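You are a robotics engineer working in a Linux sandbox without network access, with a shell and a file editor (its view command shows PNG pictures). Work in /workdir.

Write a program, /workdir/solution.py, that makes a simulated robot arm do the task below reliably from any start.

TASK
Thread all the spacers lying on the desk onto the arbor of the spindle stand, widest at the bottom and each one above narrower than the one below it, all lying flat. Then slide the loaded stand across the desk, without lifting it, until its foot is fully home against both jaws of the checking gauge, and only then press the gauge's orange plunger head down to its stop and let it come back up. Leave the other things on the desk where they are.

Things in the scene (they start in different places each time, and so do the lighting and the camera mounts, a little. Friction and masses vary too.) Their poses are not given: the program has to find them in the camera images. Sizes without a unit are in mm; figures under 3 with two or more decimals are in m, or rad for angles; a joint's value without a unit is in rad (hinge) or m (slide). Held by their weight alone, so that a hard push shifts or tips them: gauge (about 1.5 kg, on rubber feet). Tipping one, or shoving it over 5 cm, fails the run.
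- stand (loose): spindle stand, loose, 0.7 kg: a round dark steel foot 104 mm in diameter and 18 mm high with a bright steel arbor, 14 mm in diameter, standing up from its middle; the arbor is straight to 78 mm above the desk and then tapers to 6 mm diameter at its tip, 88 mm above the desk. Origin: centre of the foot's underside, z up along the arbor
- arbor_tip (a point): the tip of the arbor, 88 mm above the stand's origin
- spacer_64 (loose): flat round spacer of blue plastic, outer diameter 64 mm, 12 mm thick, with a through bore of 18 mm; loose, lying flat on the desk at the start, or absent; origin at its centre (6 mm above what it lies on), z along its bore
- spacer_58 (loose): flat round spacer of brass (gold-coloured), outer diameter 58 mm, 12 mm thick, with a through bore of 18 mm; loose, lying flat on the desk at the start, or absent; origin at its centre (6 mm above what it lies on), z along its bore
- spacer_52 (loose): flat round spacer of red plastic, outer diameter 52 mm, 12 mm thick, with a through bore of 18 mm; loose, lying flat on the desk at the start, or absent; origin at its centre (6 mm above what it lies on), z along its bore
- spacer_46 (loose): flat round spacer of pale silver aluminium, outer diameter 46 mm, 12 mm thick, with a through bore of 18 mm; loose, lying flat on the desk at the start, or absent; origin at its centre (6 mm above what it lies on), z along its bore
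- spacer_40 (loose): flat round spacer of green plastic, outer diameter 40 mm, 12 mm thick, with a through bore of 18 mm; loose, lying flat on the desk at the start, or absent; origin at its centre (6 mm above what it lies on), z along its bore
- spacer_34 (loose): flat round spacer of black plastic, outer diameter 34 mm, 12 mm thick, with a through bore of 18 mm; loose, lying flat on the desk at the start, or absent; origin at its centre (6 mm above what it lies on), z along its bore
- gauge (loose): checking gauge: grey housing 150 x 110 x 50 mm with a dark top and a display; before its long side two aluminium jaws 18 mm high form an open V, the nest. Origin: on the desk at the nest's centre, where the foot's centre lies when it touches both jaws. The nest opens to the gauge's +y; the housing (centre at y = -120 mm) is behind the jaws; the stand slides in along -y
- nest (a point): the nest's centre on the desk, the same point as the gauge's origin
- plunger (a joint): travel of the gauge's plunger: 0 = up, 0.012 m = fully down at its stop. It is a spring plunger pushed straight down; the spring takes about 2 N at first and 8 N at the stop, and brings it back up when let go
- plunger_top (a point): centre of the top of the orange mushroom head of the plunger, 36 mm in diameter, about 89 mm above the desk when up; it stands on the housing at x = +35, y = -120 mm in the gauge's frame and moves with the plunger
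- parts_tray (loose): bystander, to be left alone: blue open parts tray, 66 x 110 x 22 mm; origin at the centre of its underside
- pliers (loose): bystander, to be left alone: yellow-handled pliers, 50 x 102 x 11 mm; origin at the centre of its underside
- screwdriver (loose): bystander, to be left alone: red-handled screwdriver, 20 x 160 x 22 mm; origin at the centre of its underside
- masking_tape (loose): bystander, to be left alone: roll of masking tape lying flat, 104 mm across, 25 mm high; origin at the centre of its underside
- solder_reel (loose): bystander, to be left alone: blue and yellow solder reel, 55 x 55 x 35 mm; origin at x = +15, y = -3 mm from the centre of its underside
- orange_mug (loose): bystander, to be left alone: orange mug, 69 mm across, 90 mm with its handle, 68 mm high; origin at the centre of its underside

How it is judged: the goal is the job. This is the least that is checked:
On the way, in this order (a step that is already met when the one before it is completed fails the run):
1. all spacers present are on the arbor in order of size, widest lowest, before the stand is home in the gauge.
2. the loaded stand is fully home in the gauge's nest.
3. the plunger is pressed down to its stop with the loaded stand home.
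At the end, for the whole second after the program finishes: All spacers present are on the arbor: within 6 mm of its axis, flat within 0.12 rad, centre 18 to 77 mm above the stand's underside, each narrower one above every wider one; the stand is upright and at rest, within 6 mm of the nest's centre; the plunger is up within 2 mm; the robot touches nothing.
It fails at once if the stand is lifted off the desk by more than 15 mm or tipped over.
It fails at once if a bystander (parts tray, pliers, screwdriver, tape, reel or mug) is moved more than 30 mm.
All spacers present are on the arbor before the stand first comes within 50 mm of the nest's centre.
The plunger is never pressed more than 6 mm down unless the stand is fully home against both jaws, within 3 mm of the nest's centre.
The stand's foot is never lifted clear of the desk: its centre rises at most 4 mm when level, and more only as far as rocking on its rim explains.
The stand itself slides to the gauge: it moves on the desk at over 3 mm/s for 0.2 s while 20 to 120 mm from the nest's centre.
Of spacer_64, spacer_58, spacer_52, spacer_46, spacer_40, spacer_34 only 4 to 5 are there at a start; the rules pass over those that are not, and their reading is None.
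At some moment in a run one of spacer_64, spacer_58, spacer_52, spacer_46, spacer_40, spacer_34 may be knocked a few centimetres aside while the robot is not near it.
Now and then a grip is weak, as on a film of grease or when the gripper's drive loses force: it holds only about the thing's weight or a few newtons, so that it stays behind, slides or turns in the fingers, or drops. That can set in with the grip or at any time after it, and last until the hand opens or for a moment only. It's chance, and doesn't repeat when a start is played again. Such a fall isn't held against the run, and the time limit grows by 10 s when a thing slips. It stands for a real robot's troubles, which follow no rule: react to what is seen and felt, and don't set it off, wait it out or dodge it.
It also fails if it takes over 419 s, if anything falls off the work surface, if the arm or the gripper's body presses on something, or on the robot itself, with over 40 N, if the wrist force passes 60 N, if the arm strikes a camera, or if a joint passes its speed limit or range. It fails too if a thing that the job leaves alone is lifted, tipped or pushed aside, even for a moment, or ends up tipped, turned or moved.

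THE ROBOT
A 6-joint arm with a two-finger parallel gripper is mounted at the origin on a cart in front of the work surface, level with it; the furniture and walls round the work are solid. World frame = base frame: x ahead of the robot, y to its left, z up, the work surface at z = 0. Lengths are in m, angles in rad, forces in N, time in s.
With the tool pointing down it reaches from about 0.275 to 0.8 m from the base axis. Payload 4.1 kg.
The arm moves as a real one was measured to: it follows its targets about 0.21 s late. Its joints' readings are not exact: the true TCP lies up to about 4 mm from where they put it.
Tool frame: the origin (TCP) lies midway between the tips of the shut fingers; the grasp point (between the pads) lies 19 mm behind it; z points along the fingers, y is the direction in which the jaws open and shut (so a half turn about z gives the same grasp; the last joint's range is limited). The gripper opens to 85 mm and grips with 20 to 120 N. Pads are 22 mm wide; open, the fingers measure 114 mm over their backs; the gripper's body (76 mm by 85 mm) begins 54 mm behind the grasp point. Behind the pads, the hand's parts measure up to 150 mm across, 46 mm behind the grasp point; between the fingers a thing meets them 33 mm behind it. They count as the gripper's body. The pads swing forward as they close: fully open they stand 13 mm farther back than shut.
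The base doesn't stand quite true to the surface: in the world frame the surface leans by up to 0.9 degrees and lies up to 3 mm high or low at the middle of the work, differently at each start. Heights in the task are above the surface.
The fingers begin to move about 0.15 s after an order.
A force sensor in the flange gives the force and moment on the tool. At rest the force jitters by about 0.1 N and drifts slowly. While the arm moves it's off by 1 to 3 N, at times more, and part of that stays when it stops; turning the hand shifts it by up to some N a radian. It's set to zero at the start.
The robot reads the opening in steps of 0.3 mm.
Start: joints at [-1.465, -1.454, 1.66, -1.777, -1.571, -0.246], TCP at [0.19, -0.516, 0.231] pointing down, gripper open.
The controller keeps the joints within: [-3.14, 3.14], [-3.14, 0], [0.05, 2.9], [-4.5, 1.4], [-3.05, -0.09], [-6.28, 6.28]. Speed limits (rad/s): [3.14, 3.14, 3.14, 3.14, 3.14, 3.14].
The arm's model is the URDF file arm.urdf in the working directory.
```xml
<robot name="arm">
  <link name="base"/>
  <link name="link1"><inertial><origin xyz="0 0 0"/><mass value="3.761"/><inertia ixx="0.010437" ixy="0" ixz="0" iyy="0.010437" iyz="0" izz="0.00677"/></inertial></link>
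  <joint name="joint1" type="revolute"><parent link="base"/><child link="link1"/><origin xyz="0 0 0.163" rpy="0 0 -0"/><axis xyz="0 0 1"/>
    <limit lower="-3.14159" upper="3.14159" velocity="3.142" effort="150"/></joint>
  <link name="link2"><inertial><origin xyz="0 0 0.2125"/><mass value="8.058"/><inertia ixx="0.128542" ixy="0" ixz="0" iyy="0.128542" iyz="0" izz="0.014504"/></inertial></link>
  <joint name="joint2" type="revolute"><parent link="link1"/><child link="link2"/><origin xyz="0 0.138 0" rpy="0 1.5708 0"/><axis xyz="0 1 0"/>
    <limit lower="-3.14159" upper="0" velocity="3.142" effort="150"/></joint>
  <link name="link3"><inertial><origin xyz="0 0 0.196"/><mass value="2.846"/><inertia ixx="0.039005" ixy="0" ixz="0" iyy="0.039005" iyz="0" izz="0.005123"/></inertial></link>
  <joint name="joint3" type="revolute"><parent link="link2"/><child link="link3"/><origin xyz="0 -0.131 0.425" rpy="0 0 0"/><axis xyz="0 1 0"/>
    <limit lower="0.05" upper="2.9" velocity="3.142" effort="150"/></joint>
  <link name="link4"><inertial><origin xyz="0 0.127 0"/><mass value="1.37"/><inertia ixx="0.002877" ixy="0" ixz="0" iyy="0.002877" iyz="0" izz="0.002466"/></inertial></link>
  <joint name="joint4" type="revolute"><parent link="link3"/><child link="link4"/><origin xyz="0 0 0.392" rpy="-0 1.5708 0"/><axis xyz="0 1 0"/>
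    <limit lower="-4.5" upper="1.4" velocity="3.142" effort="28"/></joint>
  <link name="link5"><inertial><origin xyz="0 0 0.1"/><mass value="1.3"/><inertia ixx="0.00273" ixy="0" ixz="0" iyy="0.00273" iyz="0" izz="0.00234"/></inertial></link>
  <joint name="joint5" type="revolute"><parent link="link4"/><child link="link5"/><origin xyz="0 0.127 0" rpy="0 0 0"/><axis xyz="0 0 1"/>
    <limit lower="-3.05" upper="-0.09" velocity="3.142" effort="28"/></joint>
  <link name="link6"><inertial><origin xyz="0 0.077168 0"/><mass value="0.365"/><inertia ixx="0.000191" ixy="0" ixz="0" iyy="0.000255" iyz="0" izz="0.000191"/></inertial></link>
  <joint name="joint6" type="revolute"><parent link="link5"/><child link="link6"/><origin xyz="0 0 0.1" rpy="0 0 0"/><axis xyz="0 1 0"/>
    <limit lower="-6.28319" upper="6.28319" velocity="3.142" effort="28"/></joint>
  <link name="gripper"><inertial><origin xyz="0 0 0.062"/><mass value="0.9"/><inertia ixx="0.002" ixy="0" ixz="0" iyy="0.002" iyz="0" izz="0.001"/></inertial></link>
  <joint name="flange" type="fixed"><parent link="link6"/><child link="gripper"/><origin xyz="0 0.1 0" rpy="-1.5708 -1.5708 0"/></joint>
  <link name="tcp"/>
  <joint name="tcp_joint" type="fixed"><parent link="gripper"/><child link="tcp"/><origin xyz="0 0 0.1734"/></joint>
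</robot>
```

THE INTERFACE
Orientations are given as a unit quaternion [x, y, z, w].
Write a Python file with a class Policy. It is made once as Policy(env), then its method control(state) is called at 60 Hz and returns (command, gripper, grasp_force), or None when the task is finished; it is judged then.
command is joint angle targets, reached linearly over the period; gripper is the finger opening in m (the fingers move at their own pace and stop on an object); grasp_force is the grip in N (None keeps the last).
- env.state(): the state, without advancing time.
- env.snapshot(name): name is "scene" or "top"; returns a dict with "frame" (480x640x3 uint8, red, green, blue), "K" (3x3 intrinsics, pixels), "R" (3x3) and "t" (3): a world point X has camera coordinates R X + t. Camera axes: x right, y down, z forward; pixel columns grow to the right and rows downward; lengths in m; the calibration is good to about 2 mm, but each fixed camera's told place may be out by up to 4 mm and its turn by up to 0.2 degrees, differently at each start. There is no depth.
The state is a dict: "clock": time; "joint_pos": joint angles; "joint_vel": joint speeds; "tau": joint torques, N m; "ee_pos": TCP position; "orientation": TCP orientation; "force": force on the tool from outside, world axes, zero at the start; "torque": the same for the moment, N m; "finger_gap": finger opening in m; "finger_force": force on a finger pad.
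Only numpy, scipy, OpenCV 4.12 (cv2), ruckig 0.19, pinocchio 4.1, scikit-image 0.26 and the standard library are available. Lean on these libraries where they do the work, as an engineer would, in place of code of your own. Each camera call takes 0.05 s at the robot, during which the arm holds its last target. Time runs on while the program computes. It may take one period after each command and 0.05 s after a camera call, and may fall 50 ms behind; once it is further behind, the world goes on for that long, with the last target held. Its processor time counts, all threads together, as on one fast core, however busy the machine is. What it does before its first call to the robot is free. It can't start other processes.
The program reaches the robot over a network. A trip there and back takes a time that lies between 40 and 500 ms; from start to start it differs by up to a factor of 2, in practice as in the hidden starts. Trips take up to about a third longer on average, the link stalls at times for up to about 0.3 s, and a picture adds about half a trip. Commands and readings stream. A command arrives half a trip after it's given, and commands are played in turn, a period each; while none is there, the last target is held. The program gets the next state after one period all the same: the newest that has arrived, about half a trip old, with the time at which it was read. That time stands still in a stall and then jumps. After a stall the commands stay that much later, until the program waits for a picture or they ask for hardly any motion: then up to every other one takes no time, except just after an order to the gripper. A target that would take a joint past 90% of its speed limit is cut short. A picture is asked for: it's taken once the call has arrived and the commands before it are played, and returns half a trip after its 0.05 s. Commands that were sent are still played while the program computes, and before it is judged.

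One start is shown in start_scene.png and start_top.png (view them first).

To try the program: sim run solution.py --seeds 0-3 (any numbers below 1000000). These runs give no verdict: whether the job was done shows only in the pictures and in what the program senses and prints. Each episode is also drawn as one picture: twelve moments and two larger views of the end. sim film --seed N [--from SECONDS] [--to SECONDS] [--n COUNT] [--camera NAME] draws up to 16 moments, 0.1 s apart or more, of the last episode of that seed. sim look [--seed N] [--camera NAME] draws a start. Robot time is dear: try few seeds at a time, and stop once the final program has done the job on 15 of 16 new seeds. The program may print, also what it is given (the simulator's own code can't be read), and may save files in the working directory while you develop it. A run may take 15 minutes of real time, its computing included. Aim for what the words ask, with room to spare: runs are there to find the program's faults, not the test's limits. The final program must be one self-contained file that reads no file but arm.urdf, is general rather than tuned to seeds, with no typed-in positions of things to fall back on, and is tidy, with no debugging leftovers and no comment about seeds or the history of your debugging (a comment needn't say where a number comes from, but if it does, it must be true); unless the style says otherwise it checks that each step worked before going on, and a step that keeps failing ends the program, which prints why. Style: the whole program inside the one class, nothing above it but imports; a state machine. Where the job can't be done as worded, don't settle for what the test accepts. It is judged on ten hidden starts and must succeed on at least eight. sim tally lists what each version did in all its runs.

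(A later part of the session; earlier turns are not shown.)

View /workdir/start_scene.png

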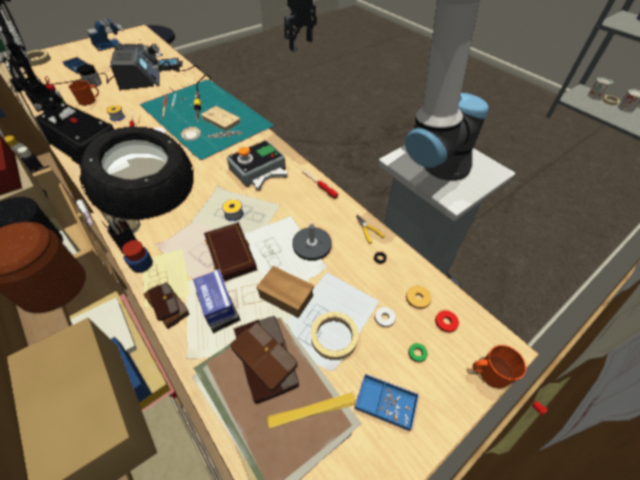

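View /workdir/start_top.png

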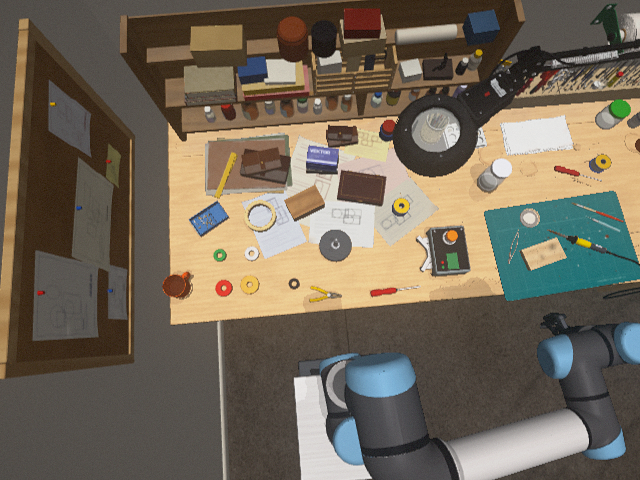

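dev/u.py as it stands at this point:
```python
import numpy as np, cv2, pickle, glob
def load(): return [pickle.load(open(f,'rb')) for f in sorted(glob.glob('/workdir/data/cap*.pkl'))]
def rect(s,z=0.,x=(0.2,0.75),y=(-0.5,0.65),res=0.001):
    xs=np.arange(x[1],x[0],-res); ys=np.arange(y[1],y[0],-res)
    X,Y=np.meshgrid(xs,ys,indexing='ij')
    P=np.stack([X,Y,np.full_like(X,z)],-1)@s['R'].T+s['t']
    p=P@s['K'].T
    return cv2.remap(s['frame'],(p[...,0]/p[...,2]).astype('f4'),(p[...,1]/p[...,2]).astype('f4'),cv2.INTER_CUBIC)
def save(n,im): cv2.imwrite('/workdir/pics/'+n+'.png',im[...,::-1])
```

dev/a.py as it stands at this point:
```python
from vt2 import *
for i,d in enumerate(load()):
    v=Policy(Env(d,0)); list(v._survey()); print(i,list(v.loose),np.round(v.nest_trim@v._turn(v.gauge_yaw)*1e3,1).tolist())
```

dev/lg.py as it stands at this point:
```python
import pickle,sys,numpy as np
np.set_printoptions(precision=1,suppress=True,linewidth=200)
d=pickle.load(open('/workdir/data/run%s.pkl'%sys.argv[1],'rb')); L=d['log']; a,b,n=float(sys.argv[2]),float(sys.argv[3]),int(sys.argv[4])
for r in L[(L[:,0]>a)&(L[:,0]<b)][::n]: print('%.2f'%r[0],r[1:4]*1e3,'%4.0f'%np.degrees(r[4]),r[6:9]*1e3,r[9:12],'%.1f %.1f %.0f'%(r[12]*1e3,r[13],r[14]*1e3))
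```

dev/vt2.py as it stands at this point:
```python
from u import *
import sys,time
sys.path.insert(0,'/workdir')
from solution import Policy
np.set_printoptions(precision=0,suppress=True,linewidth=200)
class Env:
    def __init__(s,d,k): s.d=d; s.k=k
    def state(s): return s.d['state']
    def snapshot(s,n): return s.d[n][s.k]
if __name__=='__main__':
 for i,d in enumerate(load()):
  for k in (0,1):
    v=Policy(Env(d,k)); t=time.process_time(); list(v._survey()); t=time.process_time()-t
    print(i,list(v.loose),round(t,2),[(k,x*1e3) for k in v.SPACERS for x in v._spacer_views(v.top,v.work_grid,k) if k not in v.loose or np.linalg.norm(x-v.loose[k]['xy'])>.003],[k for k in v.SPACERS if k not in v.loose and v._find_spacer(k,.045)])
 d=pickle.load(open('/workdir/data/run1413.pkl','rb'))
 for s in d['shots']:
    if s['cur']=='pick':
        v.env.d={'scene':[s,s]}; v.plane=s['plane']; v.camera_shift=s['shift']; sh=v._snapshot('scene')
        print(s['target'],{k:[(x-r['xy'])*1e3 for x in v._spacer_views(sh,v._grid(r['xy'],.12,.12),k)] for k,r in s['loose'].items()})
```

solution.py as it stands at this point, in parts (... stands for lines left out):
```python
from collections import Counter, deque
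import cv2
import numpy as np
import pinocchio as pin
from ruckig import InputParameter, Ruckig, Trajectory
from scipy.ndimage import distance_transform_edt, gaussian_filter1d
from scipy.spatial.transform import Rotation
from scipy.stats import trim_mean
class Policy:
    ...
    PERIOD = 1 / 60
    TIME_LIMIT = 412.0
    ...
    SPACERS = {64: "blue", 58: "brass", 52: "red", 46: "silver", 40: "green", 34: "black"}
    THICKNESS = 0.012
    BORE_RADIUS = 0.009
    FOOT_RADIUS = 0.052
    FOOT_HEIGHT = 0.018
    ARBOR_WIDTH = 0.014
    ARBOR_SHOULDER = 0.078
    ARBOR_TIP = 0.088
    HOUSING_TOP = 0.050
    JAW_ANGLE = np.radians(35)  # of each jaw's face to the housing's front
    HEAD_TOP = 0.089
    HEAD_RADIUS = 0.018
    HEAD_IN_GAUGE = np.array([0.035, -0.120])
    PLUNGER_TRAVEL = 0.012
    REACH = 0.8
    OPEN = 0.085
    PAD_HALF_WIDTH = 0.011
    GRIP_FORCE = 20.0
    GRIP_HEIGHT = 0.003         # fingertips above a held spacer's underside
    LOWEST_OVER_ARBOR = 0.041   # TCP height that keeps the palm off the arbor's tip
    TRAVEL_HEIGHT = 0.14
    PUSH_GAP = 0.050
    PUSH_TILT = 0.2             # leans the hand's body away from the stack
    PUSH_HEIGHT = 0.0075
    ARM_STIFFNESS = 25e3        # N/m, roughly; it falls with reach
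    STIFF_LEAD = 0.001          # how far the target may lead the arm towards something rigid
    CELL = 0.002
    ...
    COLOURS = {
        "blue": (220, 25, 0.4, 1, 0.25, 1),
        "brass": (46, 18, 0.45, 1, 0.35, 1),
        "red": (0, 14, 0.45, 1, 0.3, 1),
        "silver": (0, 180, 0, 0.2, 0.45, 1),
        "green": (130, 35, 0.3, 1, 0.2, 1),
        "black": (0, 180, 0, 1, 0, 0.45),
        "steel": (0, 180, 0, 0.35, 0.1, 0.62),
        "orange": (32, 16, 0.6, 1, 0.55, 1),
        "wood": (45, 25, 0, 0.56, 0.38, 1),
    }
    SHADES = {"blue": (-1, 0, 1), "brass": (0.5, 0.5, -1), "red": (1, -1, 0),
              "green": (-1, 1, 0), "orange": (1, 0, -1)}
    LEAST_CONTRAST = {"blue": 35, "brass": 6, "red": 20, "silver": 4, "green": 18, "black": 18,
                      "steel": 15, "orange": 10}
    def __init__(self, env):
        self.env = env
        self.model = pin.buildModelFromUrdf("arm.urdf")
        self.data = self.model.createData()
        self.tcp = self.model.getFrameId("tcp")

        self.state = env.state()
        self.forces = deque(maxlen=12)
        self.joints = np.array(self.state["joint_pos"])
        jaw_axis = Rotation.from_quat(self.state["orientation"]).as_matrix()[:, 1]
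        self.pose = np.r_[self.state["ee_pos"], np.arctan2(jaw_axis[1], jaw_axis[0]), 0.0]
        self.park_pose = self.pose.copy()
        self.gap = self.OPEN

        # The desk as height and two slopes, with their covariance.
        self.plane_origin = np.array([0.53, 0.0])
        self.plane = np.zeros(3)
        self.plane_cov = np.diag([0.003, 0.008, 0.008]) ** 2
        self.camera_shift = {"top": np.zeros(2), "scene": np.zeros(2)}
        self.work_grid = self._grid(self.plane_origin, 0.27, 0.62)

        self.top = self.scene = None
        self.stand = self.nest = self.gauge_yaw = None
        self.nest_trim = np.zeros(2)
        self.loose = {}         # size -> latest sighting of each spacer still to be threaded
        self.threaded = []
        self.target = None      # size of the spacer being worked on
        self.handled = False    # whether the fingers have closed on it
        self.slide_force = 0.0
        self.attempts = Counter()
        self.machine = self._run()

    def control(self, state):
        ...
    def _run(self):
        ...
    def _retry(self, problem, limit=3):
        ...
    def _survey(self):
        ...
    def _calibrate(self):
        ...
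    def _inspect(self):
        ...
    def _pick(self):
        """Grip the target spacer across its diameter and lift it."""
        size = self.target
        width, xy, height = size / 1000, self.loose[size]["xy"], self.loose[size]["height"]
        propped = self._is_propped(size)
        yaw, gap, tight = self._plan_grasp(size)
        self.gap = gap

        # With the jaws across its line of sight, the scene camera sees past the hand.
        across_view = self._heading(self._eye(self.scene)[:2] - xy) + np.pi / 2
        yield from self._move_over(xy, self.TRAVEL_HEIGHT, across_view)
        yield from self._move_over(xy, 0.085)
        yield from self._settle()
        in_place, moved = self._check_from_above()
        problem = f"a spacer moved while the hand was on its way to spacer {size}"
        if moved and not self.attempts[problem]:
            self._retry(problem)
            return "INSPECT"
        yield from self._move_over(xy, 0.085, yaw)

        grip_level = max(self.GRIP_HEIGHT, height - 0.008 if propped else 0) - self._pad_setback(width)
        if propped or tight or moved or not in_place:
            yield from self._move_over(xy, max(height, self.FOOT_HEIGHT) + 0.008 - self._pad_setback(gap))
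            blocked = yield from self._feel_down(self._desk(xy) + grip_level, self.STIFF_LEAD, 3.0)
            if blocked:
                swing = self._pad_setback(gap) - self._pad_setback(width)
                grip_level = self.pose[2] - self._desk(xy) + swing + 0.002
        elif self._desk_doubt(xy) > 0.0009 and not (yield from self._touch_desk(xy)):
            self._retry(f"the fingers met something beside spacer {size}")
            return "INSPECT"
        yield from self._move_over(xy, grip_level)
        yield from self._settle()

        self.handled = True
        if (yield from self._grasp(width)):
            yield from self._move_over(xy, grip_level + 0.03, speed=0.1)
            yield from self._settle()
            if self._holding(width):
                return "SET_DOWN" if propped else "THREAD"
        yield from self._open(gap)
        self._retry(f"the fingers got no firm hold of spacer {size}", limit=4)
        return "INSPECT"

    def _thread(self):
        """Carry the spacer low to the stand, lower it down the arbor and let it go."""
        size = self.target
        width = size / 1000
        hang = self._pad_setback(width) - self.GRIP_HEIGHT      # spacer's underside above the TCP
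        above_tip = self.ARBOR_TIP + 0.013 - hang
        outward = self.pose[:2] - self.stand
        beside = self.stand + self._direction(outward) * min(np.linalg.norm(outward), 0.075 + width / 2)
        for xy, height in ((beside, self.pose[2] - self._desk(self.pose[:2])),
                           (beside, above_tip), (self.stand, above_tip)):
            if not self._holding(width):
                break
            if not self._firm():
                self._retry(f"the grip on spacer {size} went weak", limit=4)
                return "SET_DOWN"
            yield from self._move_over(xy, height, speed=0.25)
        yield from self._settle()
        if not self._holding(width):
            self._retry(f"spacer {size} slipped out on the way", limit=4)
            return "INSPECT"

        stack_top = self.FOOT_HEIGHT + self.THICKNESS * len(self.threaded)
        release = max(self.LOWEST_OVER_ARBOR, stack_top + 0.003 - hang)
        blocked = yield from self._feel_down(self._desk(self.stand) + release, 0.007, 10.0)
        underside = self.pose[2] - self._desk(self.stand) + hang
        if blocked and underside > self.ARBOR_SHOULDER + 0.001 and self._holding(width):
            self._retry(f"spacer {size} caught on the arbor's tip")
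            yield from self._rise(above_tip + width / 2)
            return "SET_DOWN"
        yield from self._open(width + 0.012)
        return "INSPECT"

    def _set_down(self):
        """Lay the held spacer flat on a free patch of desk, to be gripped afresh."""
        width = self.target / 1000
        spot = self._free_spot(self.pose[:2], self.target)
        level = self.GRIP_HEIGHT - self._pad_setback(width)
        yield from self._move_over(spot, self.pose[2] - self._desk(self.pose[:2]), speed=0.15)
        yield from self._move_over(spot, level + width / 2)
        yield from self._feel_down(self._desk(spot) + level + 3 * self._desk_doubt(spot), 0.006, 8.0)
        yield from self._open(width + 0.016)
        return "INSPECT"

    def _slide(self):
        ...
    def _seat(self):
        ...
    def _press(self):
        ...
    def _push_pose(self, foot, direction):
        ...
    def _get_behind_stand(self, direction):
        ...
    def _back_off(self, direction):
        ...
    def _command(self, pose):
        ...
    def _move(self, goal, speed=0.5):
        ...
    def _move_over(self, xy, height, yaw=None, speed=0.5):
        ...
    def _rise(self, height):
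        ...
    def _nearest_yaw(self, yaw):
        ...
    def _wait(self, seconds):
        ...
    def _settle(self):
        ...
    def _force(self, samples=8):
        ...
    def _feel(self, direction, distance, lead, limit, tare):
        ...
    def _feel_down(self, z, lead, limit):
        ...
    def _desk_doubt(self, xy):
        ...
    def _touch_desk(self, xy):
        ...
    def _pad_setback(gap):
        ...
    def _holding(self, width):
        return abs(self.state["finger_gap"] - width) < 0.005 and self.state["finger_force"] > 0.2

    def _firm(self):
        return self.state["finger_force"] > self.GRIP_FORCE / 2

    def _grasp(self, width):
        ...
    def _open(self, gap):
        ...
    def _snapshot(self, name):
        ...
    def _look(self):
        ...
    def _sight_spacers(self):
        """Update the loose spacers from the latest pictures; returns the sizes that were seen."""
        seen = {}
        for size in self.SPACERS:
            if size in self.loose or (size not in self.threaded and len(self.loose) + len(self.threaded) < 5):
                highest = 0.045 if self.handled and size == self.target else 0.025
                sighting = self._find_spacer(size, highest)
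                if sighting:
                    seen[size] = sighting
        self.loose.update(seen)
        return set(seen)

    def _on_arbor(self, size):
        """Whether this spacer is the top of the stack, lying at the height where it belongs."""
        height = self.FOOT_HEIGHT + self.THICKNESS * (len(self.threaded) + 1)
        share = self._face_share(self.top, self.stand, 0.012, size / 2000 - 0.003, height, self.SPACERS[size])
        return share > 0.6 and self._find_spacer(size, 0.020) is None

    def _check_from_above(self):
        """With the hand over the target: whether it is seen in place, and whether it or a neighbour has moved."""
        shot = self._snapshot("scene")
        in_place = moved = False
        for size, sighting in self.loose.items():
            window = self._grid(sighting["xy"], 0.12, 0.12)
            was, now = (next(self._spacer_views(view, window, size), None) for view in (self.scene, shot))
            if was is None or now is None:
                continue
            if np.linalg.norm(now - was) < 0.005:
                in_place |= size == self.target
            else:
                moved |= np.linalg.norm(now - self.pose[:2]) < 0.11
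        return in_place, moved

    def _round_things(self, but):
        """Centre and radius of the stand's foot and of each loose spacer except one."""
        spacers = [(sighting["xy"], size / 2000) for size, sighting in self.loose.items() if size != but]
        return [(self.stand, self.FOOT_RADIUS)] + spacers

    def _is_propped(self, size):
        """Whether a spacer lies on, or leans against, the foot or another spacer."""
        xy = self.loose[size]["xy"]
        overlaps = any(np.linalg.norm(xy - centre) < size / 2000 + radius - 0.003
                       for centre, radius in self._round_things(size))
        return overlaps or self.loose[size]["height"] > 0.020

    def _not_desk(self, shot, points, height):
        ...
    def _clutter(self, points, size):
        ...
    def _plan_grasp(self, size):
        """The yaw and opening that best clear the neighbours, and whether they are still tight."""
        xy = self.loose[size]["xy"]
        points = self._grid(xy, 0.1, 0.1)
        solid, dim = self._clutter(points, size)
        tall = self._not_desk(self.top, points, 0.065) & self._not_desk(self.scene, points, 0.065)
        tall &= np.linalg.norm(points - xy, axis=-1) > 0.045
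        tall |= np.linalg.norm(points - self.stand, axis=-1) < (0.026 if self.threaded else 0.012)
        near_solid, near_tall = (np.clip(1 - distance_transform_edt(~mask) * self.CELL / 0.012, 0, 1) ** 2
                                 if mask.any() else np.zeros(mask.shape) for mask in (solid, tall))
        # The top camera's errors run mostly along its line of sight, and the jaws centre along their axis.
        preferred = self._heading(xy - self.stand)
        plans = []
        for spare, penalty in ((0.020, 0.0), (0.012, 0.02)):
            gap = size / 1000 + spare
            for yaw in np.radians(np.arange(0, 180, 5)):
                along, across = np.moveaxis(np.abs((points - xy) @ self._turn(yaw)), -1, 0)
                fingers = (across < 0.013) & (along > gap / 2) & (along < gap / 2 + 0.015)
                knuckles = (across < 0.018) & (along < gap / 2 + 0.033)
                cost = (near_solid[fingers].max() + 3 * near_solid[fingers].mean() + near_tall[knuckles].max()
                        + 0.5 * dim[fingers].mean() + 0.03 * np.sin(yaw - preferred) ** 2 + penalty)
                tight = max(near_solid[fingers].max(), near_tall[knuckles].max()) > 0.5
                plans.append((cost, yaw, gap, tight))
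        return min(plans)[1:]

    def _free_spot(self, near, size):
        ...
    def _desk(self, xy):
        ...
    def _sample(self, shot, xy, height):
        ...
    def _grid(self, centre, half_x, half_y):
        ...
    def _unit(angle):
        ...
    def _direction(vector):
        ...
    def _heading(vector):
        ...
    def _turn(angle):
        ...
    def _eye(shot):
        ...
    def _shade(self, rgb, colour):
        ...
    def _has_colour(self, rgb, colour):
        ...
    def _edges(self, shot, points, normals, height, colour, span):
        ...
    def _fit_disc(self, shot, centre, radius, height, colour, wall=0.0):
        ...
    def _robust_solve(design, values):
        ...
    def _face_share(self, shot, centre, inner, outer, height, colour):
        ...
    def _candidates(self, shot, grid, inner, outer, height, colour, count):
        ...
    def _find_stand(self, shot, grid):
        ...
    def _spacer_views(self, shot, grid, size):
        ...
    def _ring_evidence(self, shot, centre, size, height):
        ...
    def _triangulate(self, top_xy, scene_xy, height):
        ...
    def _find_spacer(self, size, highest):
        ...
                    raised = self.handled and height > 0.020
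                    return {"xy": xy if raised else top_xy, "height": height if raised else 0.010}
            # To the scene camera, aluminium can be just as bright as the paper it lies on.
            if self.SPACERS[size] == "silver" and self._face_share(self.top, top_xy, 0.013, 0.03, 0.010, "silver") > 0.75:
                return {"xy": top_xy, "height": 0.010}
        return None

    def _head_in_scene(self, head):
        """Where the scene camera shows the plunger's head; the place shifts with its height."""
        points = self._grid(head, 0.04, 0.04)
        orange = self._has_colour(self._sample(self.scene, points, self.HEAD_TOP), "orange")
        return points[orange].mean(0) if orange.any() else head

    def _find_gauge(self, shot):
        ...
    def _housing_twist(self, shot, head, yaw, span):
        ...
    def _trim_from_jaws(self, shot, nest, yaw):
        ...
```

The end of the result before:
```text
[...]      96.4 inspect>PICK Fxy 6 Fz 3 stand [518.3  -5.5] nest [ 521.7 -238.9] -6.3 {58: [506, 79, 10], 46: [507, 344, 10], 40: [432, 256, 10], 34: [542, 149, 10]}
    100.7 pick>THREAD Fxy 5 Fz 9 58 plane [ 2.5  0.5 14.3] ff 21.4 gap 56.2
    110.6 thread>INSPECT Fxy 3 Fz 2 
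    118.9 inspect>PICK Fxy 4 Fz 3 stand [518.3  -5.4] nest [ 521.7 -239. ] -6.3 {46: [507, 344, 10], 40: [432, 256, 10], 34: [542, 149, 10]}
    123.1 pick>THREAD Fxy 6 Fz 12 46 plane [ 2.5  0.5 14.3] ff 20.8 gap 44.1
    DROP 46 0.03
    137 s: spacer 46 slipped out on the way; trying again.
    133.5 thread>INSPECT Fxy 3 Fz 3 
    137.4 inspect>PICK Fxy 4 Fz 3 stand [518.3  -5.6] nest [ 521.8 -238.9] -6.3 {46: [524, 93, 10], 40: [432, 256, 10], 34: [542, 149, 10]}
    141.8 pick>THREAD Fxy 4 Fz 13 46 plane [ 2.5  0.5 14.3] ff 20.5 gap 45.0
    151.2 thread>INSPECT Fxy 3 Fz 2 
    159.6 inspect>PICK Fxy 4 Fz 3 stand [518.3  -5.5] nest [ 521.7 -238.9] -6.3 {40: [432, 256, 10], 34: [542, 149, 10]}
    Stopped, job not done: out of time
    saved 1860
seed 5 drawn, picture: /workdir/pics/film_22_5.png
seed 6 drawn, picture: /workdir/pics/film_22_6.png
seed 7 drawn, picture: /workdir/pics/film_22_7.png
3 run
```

```bash
cd /workdir; cat > dev/a.py <<'E'
from u import *
rows=[]
for tag,ts in (('1855',[98]),('1856',[50,123]),):
    S=pickle.load(open('data/run%s.pkl'%tag,'rb'))['shots']
    for t in ts:
        a=[s for s in S if s['cur']=='inspect' and s['clock']>t]
        rows.append(np.hstack([rect(s,.02,x=(.38,.68),y=(-.16,.24),res=.0006) for s in a[:2]]))
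save('a',np.vstack(rows))
E
python3 dev/a.py; python3 dev/lg.py 1856 143 155 15
```

View /workdir/pics/a.png

```text
143.01 [570.1  53.2   8.1] -165 [570.1  53.2   9. ] [-0.2  0.1  0.6] 71.9 0.0 72
143.27 [570.1  53.2   7.7] -165 [570.1  53.2   8.6] [-0.2 -0.   0.5] 71.9 0.0 72
143.52 [570.1  53.2   7.3] -165 [570.1  53.2   8.2] [0.  0.2 0.4] 71.9 0.0 72
143.72 [570.1  53.2   6.9] -165 [570.1  53.2   7.9] [-0.2  0.4  0.2] 71.9 0.0 72
144.02 [570.1  53.2   6.4] -165 [570.1  53.2   7.4] [-0.2 -0.1  0.5] 71.9 0.0 72
144.26 [570.1  53.2   6.1] -165 [570.1  53.2   7. ] [-0.6  0.3  0.4] 71.9 0.0 72
144.51 [570.1  53.2   5.7] -165 [570.1  53.2   6.6] [-0.1  0.4  0.5] 71.9 0.0 72
144.76 [570.1  53.2   5.3] -165 [570.1  53.2   6.3] [-0.1  0.   0.3] 71.9 0.0 72
145.00 [570.1  53.2   4.9] -165 [570.1  53.2   5.8] [-0.   0.6  0.1] 71.9 0.0 72
145.23 [570.1  53.2   4.5] -165 [570.1  53.2   5.5] [-0.2  0.6  0.5] 71.9 0.0 72
145.51 [570.1  53.2   4. ] -165 [570.1  53.2   5. ] [-0.1 -0.1 -0.1] 71.9 0.0 72
145.73 [570.1  53.2   3.7] -165 [570.1  53.2   4.6] [-0.1  0.2  0.1] 71.9 0.0 72
145.99 [570.1  53.2   3.3] -165 [570.1  53.2   4.2] [ 0.   0.2 -0. ] 71.9 0.0 72
146.18 [570.1  53.2   3.3] -165 [570.1  53.2   3.9] [-0.2 -0.3  0.1] 71.9 0.0 72
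146.51 [570.1  53.2   3.3] -165 [570.1  53.2   3.5] [-0.2  0.5  0.1] 71.9 0.0 72
146.75 [570.1  53.2   3.3] -165 [570.1  53.2   3.3] [-0.3  0.4  0.1] 71.9 0.0 44
147.02 [570.1  53.2   3.3] -165 [570.1  53.2   3.3] [-0.1  0.   0.2] 71.9 0.0 44
147.27 [570.1  53.2   3.3] -165 [570.1  53.2   3.3] [0.  0.5 0.5] 64.0 0.0 44
147.50 [570.1  53.2   3.3] -165 [570.2  53.2   3.3] [-0.5  0.7  1.3] 50.1 25.2 44
147.77 [570.1  53.2   4.3] -165 [570.2  53.2   3.4] [-0.3  0.6  1.1] 50.1 25.2 44
147.96 [570.1  53.2  25.2] -165 [570.2  53.2   3.4] [0.  0.6 0.8] 50.1 25.2 44
148.27 [570.1  53.2  33.3] -165 [570.1  53.2   3.7] [-0.1 -0.2 -1.1] 50.1 25.0 44
148.50 [570.1  53.2  33.3] -165 [570.   53.2  13.8] [-0.9 -1.1 -0.5] 50.1 25.0 44
148.76 [570.1  53.2  33.3] -165 [570.2  53.2  30. ] [-0.8 -0.1 -0.4] 50.1 25.0 44
148.99 [570.1  53.2  33.3] -165 [570.1  53.2  32.9] [-0.1 -0.  -1.1] 50.1 25.0 44
149.26 [570.1  53.2  33.3] -165 [570.1  53.2  33.2] [-0.2  0.3 -0.8] 50.1 25.0 44
149.52 [570.1  71.1  33.3] -165 [570.1  53.2  33.2] [ 0.4  0.5 -1.3] 50.1 25.0 44
149.75 [570.1  92.9  33.4] -165 [570.1  53.2  33.2] [ 0.2 -0.1 -1. ] 50.1 25.0 44
149.96 [570.1  93.2  30.2] -165 [570.1  56.3  33.2] [-0.5 -0.7 -0.8] 50.1 25.0 44
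150.24 [570.1  93.2  29.4] -165 [570.2  81.8  33.3] [ 0.6  1.1 -0.3] 50.1 25.0 44
150.50 [570.1  93.2  29.4] -165 [570.1  92.   32.1] [-0.2 -0.5 -0.7] 50.1 25.0 44
150.77 [570.1  93.2  29.4] -165 [570.1  93.1  29.6] [-0.2  0.2 -0.3] 49.8 28.0 44
151.01 [570.1  93.2  29. ] -165 [570.1  93.1  29.4] [-0.4 -0.3 -0.4] 49.8 28.0 44
151.27 [570.1  93.2  26. ] -165 [570.1  93.2  29.4] [-0.4 -0.3 -0.3] 49.8 28.0 44
151.50 [570.1  93.2  23.2] -165 [570.1  93.2  29.2] [ 0.3 -0.   0.2] 49.8 28.0 44
151.75 [570.1  93.2  21.6] -165 [570.1  93.2  27.4] [ 0.1  0.1 -0.3] 49.8 28.0 44
152.00 [570.1  93.2  18.8] -165 [570.1  93.2  24.6] [-0.9 -0.2 -0.2] 49.8 28.0 44
152.24 [570.1  93.2  16.7] -165 [570.1  93.2  22.5] [ 0.1 -0.2 -1. ] 49.8 28.0 44
152.48 [570.1  93.2  14.4] -165 [570.1  93.2  20.3] [ 0.3  0.  -1.2] 49.8 28.0 44
152.77 [570.1  93.2  11.8] -165 [570.1  93.2  17.4] [ 0.  -0.3 -0.8] 49.8 28.0 44
152.98 [570.1  93.2   9.7] -165 [570.1  93.2  15.6] [-0.1  0.  -0.3] 49.8 28.0 44
153.24 [570.1  93.2   7.1] -165 [570.1  93.2  13.1] [ 1.1 -0.1  0.6] 49.8 28.0 44
153.48 [570.1  93.2   4.9] -165 [570.1  93.2  10.8] [ 0.4  0.3 -0.3] 49.8 28.0 44
153.77 [570.1  93.2   4.2] -165 [570.1  93.2   8. ] [ 0.5  0.  -0.4] 49.8 28.0 44
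154.02 [570.1  93.2   6.5] -165 [570.5  93.    6.3] [-3.1 -2.  12.3] 49.8 29.3 68
154.24 [570.1  93.2   6.5] -165 [570.9  93.    5.6] [-3.  -2.1 17.6] 49.8 29.8 68
154.52 [570.1  93.2   6.5] -165 [570.9  93.1   6. ] [1.2 0.2 8.1] 49.8 28.9 68
154.76 [570.1  93.2   7.1] -165 [570.1  93.2   6.4] [0.4 0.8 0.5] 68.0 0.0 68
```

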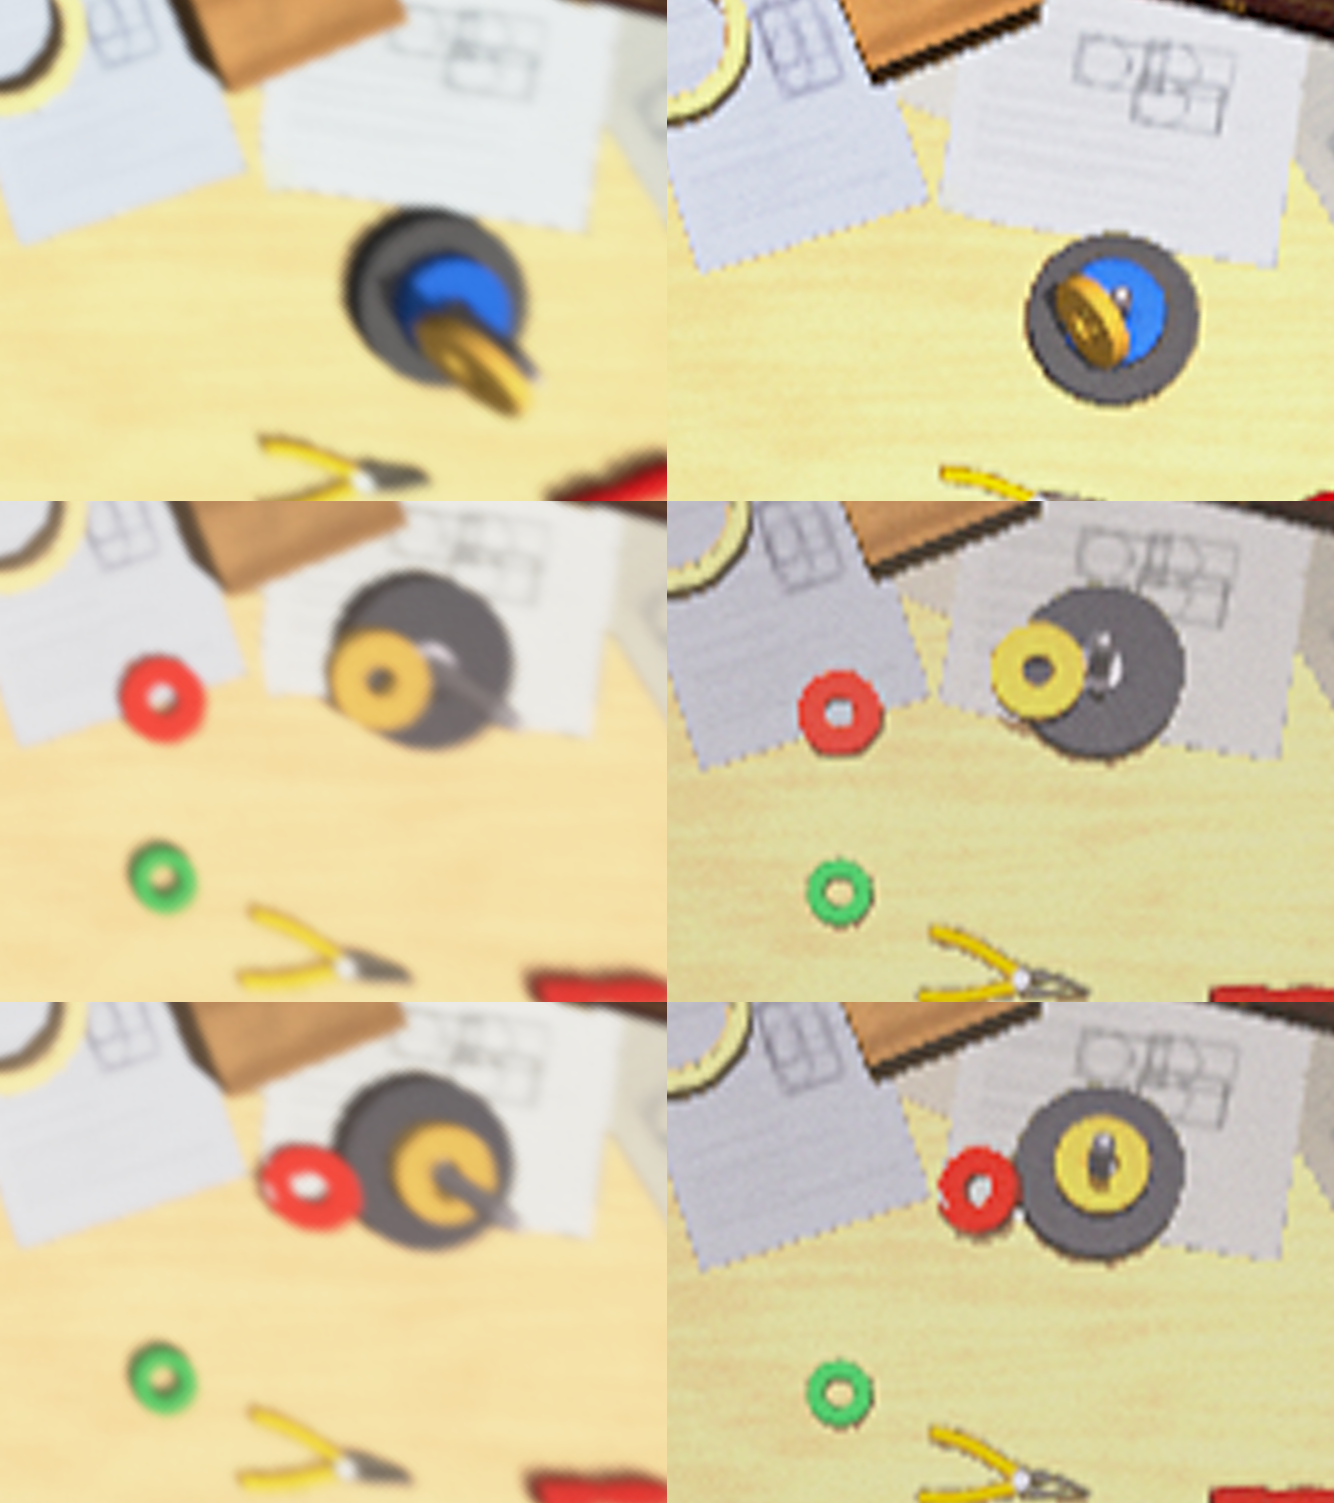

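```bash
cd /workdir; python3 - <<'E'
exec(open('dev/ed.py').read())
rep('''        self.handled = False    # whether the fingers have closed on it
''','''        self.handled = False    # whether the fingers have closed on it
        self.before_handling = None
''')
rep('''        self.handled = True
''','''        if not self.handled:
            self.handled, self.before_handling = True, (self.top, self.scene)
''')
between('                highest = 0.045 if','                if sighting:','''                if self.handled and size == self.target:
                    sighting = self._find_spacer(size, 0.045) or self._find_tumbled(size)
                else:
                    sighting = self._find_spacer(size, 0.025)
''')
rep('''        return overlaps or self.loose[size]["height"] > 0.020''','''        return overlaps or self.loose[size]["height"] > 0.020 or "axis" in self.loose[size]''')
rep('''"""Whether a spacer lies on, or leans against, the foot or another spacer."""''','''"""Whether a spacer rests on or against the stand or another spacer, or stands on its edge."""''')
rep('''            for yaw in np.radians(np.arange(0, 180, 5)):
''','''            for yaw in yaws:
''')
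rep('''        plans = []
''','''        yaws = [self.loose[size]["axis"]] if "axis" in self.loose[size] else np.radians(np.arange(0, 180, 5))
        plans = []
''')
rep('''    def _head_in_scene(''','''    def _find_tumbled(self, size):
        """A dropped spacer that isn't lying flat, as the patch of its colour that is new in both pictures.

        Its "axis" is the heading of the patch's length, which is the spacer's level diameter.
        """
        height, patches = 0.02, []
        for shot, before in zip((self.top, self.scene), self.before_handling):
            now, then = (self._sample(view, self.work_grid, height) for view in (shot, before))
            new = (np.abs(now - then).max(-1) > 35) & self._has_colour(now, self.SPACERS[size])
            _, labels, stats, _ = cv2.connectedComponentsWithStats(np.uint8(new))
            areas = stats[1:, cv2.CC_STAT_AREA] * self.CELL ** 2
            if areas.max(initial=0) < 0.6 * self.THICKNESS * size / 1000:
                return None
            patches.append(self.work_grid[labels == 1 + areas.argmax()])
        xy, height, miss = self._triangulate(patches[0].mean(0), patches[1].mean(0), height)
        if miss > 0.012 or not 0 < height < self.ARBOR_TIP + 0.02 or np.linalg.norm(xy) > self.REACH:
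            return None
        return {"xy": xy, "height": height, "axis": self._heading(np.linalg.eigh(np.cov(patches[0].T))[1][:, 1])}

    def _head_in_scene(''')
between('''        share = self._face_share(self.top, self.stand, 0.012''','''    def _check_from_above''','''        shares = [self._face_share(shot, self.stand, 0.012, size / 2000 - 0.003, height, self.SPACERS[size])
                  for shot in (self.top, self.scene)]
        return min(shares) > 0.5 and self._find_spacer(size, 0.025) is None

''')
rep('''            yield from self._rise(above_tip + width / 2)
''','')
between('''        yield from self._move_over(spot, self.pose[2]''','''        yield from self._open(width + 0.016)''','''        if np.linalg.norm(self.pose[:2] - self.stand) < self.FOOT_RADIUS + width / 2:
            yield from self._rise(self.ARBOR_TIP + 0.005 + width / 2)
        yield from self._move_over(spot, self.pose[2] - self._desk(self.pose[:2]), speed=0.15)
        yield from self._move_over(spot, level + width / 2 + 0.005)
        if "axis" in self.loose[self.target]:
            # Tilted, a spacer that is held on edge falls flat when it is let go.
            away = np.sign(self._unit(self.pose[3] + np.pi / 2) @ (self.stand - spot))
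            yield from self._move(self.pose + [0, 0, 0, 0, 0.5 * away], speed=0.2)
            level += 0.006
        yield from self._feel_down(self._desk(spot) + level + 3 * self._desk_doubt(spot), 0.005, 6.0)
''')
done()
E
cat > dev/a.py <<'E'
from vt2 import *
import glob
np.set_printoptions(precision=2)
v=Policy(Env(load()[0],0))
for f in sorted(glob.glob('/workdir/data/run*.pkl')):
    S=[s for s in pickle.load(open(f,'rb'))['shots'] if s['cur']=='inspect']
    prev=None; out=[]
    for a,b in zip(S[::2],S[1::2]):
        v.env.d={'scene':[a],'top':[b]}; v.plane=b['plane']; v.camera_shift=b['shift']; v.pose=v.park_pose; list(v._look())
        v.threaded=b['threaded']; k=b['target']
        if b['handled']:
            h=.018+.012*(len(v.threaded)+1); v.before_handling=prev; v.handled=True
            sh=[round(float(v._face_share(s,v.stand,.012,k/2000-.003,h,v.SPACERS[k])),2) for s in (v.top,v.scene)]
            t=v._find_tumbled(k)
            out.append((k,sh,None if t is None else (np.round((t['xy']-v.stand)*1e3).tolist(),round(t['height']*1e3),round(h*1e3-6),round(np.degrees(t['axis'])))))
        if not b['handled'] or min(sh)>.5: prev=(v.top,v.scene)
    print(f[-8:]); [print('  ',o) for o in out]
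E
python3 dev/a.py; python3 dev/lg.py 1860 48.5 54 12
```

```text
1413.pkl
   (64, [0.92, 0.76], ([1.0, 2.0], 22, 24, -163))
   (58, [0.95, 0.73], ([4.0, -1.0], 34, 36, 143))
   (52, [0.98, 0.78], ([2.0, -0.0], 46, 48, -178))
1522.pkl
   (64, [0.95, 0.88], ([2.0, 1.0], 22, 24, 148))
   (58, [0.91, 0.88], ([-0.0, -3.0], 35, 36, 112))
   (52, [0.0, 0.0], None)
   (52, [0.97, 0.82], ([2.0, -0.0], 46, 48, 142))
1653.pkl
   (64, [0.95, 0.88], ([2.0, 1.0], 22, 24, 143))
   (58, [0.93, 0.88], ([-0.0, -2.0], 35, 36, 128))
   (52, [0.98, 0.83], ([2.0, -0.0], 46, 48, 141))
   (40, [1.0, 0.65], ([2.0, -0.0], 57, 60, 139))
   (34, [1.0, 0.55], ([1.0, 0.0], 65, 72, 173))
1737.pkl
   (64, [0.94, 0.85], ([3.0, -1.0], 21, 24, 177))
   (58, [0.92, 0.84], ([-1.0, -1.0], 34, 36, 91))
   (52, [0.98, 0.78], ([2.0, 0.0], 45, 48, -165))
   (46, [1.0, 0.92], ([3.0, 0.0], 59, 60, -174))
   (34, [1.0, 0.55], ([3.0, -2.0], 66, 72, 89))
1738.pkl
   (64, [0.94, 0.91], ([-1.0, -1.0], 22, 24, 147))
   (52, [0.96, 0.88], ([1.0, 1.0], 36, 36, -168))
   (46, [0.98, 0.88], ([1.0, 2.0], 48, 48, -159))
   (40, [1.0, 0.73], ([2.0, 0.0], 57, 60, 165))
1740.pkl
   (64, [0.95, 0.87], ([0.0, 2.0], 24, 24, 147))
   (52, [0.9, 0.89], ([-1.0, 2.0], 36, 36, 65))
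   (46, [0.0, 0.09], None)
   (46, [1.0, 1.0], ([-1.0, 1.0], 49, 48, -156))
   (40, [1.0, 0.77], ([0.0, 1.0], 58, 60, 89))
   (34, [1.0, 0.51], ([1.0, 0.0], 66, 72, -150))
1855.pkl
   (64, [0.0, 0.0], ([-20.0, 113.0], 6, 24, 88))
   (64, [0.95, 0.91], ([2.0, 1.0], 23, 24, 169))
   (58, [0.45, 0.45], ([-10.0, 15.0], 60, 36, -148))
   (58, [0.45, 0.45], ([-10.0, 15.0], 60, 36, -148))
   (58, [0.45, 0.45], ([-10.0, 15.0], 60, 36, -148))
   (58, [0.45, 0.45], ([-10.0, 15.0], 60, 36, -148))
1856.pkl
   (58, [0.23, 0.22], ([-3.0, 37.0], 25, 24, 169))
   (58, [0.0, 0.0], ([-82.0, 85.0], 7, 24, -179))
   (58, [0.91, 0.84], ([2.0, -1.0], 22, 24, 90))
   (52, [0.0, 0.0], ([-12.0, 71.0], 17, 36, 167))
   (52, [0.0, 0.0], ([-7.0, 113.0], 7, 36, 176))
   (52, [0.91, 0.87], ([-1.0, 2.0], 37, 36, 67))
   (46, [0.02, 0.19], ([-54.0, 136.0], 8, 48, -162))
   (46, [1.0, 1.0], ([1.0, -1.0], 49, 48, 177))
1860.pkl
   (64, [0.0, 0.0], ([12.0, 93.0], 6, 24, 90))
   (64, [0.95, 0.88], ([1.0, 1.0], 23, 24, 165))
   (58, [0.0, 0.0], ([-12.0, 85.0], 3, 36, 150))
   (58, [0.89, 0.89], ([-2.0, 1.0], 36, 36, 103))
   (46, [0.0, 0.05], ([5.0, 98.0], 6, 48, -174))
   (46, [1.0, 0.95], ([1.0, 0.0], 48, 48, 161))
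48.52 [536.7 259.    3. ] -275 [536.7 259.    0.9] [-1.5 -2.7 -0.3] 84.0 0.0 84
48.71 [536.7 259.    3. ] -275 [536.7 259.    2.7] [-1.5 -2.7  0. ] 84.0 0.0 84
48.90 [536.7 259.    3. ] -275 [536.7 259.    3. ] [-1.6 -3.1 -0. ] 84.0 0.0 84
49.08 [536.7 259.    3. ] -275 [536.7 259.    3. ] [-1.4 -3.2 -0.1] 84.0 0.0 56
49.32 [536.7 259.    3. ] -275 [536.7 259.    3. ] [-1.6 -3.3  0.1] 84.0 0.0 56
49.52 [536.7 259.    3. ] -275 [536.7 259.    3. ] [-1.6 -3.4 -0. ] 71.6 0.0 56
49.71 [536.7 259.    3. ] -275 [537.  259.1   3.4] [-2.8 -3.1  5.4] 63.7 20.6 56
49.91 [536.7 259.    3.6] -275 [536.7 259.    3.1] [-1.7 -2.9  0.7] 64.3 11.4 56
50.12 [536.7 259.   18.4] -275 [536.7 259.    3.1] [-1.5 -3.3  0.7] 64.3 11.2 56
50.33 [536.7 259.   32.6] -275 [536.6 259.    3.2] [-1.6 -3.2 -0.8] 64.3 11.1 56
50.49 [536.7 259.   33. ] -275 [536.5 259.    8.5] [-3.  -3.1 -0.5] 62.2 8.3 56
50.70 [536.7 259.   33. ] -275 [536.7 259.   23.3] [-1.9 -1.9 -0.5] 61.9 11.2 56
50.92 [536.7 259.   33. ] -275 [536.7 259.   31.6] [-2.2 -3.7 -0.4] 61.9 11.2 56
51.12 [536.7 259.   33. ] -275 [536.7 259.   32.8] [-1.6 -3.1 -0.9] 61.9 11.2 56
51.30 [536.7 259.   33. ] -275 [536.7 259.   32.9] [-1.8 -3.3 -0.8] 61.9 11.2 56
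51.52 [536.1 251.1  32.9] -275 [536.6 259.   33. ] [-1.5 -3.4 -0.8] 61.9 11.2 56
51.72 [533.4 211.2  32.3] -275 [536.7 259.   33. ] [-2.  -2.9 -0.3] 61.9 11.2 56
51.92 [530.1 161.3  31.6] -275 [536.4 255.6  32.9] [-1.4 -2.7 -0.5] 61.9 11.2 56
52.12 [527.  116.1  31. ] -275 [535.2 234.8  32.6] [-3.1 -1.7 -1.2] 61.9 11.2 56
52.32 [526.  101.2  30.8] -275 [532.8 192.7  32.1] [-3.3 -3.5 -0.4] 61.9 11.2 56
52.49 [526.  101.1  34.1] -275 [530.1 150.8  31.5] [-2.6 -5.6 -0.5] 61.9 11.2 56
52.72 [526.  101.1  63.8] -275 [527.1 112.3  30.9] [-1.7 -2.8 -0.8] 61.9 11.2 56
52.89 [526.  101.1  96.4] -275 [526.1 103.4  31.1] [-1.3 -2.6 -1.6] 61.9 11.2 56
53.11 [526.  101.1 101.8] -275 [525.9 101.4  44.2] [-1.6 -2.4 -1.4] 61.9 11.2 56
53.31 [525.3  91.1 101.6] -275 [526.3 101.1  74.1] [-2.1 -3.8 -1.4] 61.9 11.2 56
53.52 [522.4  49.1 101. ] -275 [526.3 101.1  96.1] [-1.7 -2.1 -0.2] 61.9 11.2 56
53.67 [519.5   5.9 100.4] -275 [525.9  99.  100.4] [-2.1 -3.  -1.2] 61.9 11.2 56
53.92 [518.7  -5.6 100.2] -275 [524.1  69.8 101.2] [-0.8 -1.2 -0.6] 61.9 11.2 56
```

```bash
cd /workdir; python3 - <<'E'
exec(open('dev/ed.py').read())
between('''        shares = [self._face_share(shot''','''    def _check_from_above''','''        share = self._face_share(self.top, self.stand, 0.012, size / 2000 - 0.003, height, self.SPACERS[size])
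        patch = self._find_tumbled(size)
        hung_up = patch is not None and patch["height"] > height + 0.002
        return share > 0.7 and not hung_up and self._find_spacer(size, 0.025) is None

''')
rep('''            away = np.sign(''','''            lean = np.sign(''')
rep('0.5 * away','0.5 * lean')
rep('''        return abs(self.state["finger_gap"] - width) < 0.005 and self.state["finger_force"] > 0.2
''','''        slack = width - self.state["finger_gap"]
        return slack > -0.003 and (slack < 0.005 or self.state["finger_force"] > 0.3)
''')
rep('> self.GRIP_FORCE / 2','> 0.75 * self.GRIP_FORCE')
between('''        # With the jaws across its line''','''            blocked = yield from self._feel_down(self._desk(xy) + grip_level''','''        in_place = moved = False
        if propped:
            yield from self._move_over(xy, self.TRAVEL_HEIGHT, yaw)
        else:
            # With the jaws across its line of sight, the scene camera sees past the hand.
            across_view = self._heading(self._eye(self.scene)[:2] - xy) + np.pi / 2
            yield from self._move_over(xy, self.TRAVEL_HEIGHT, across_view)
            yield from self._move_over(xy, self.ARBOR_TIP + 0.004)
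            yield from self._settle()
            in_place, moved = self._check_from_above()
            problem = f"a spacer moved while the hand was on its way to spacer {size}"
            if moved and not self.attempts[problem]:
                self._retry(problem)
                return "INSPECT"
            yield from self._move_over(xy, self.ARBOR_TIP + 0.004, yaw)

        grip_level = max(self.GRIP_HEIGHT, height - 0.008) - self._pad_setback(width)
        if tight or moved or not in_place:
            # Something may be under a finger, so feel the way down.
            start = max(height, self.FOOT_HEIGHT) + 0.008 - self._pad_setback(gap)
            if np.linalg.norm(xy - self.stand) < 0.045:
                start = max(start, self.LOWEST_OVER_ARBOR)
            yield from self._move_over(xy, start, speed=0.2)
''')
done()
E
cat > dev/a.py <<'E'
from u import *
D=load(); o=[]
for d in (D[6],D[0]):
  for c,z in (('top',0),('top',.04),('scene',.04)):
    im=rect(d[c][0],z,x=(.52,.76),y=(-.12,.18),res=.0005).copy()
    im[::40,::4]=(255,0,255); im[::4,::40]=(255,0,255); o.append(im)
save('a',np.vstack([np.hstack(o[:3]),np.hstack(o[3:])]))
E
python3 dev/a.py
```

View /workdir/pics/a.png

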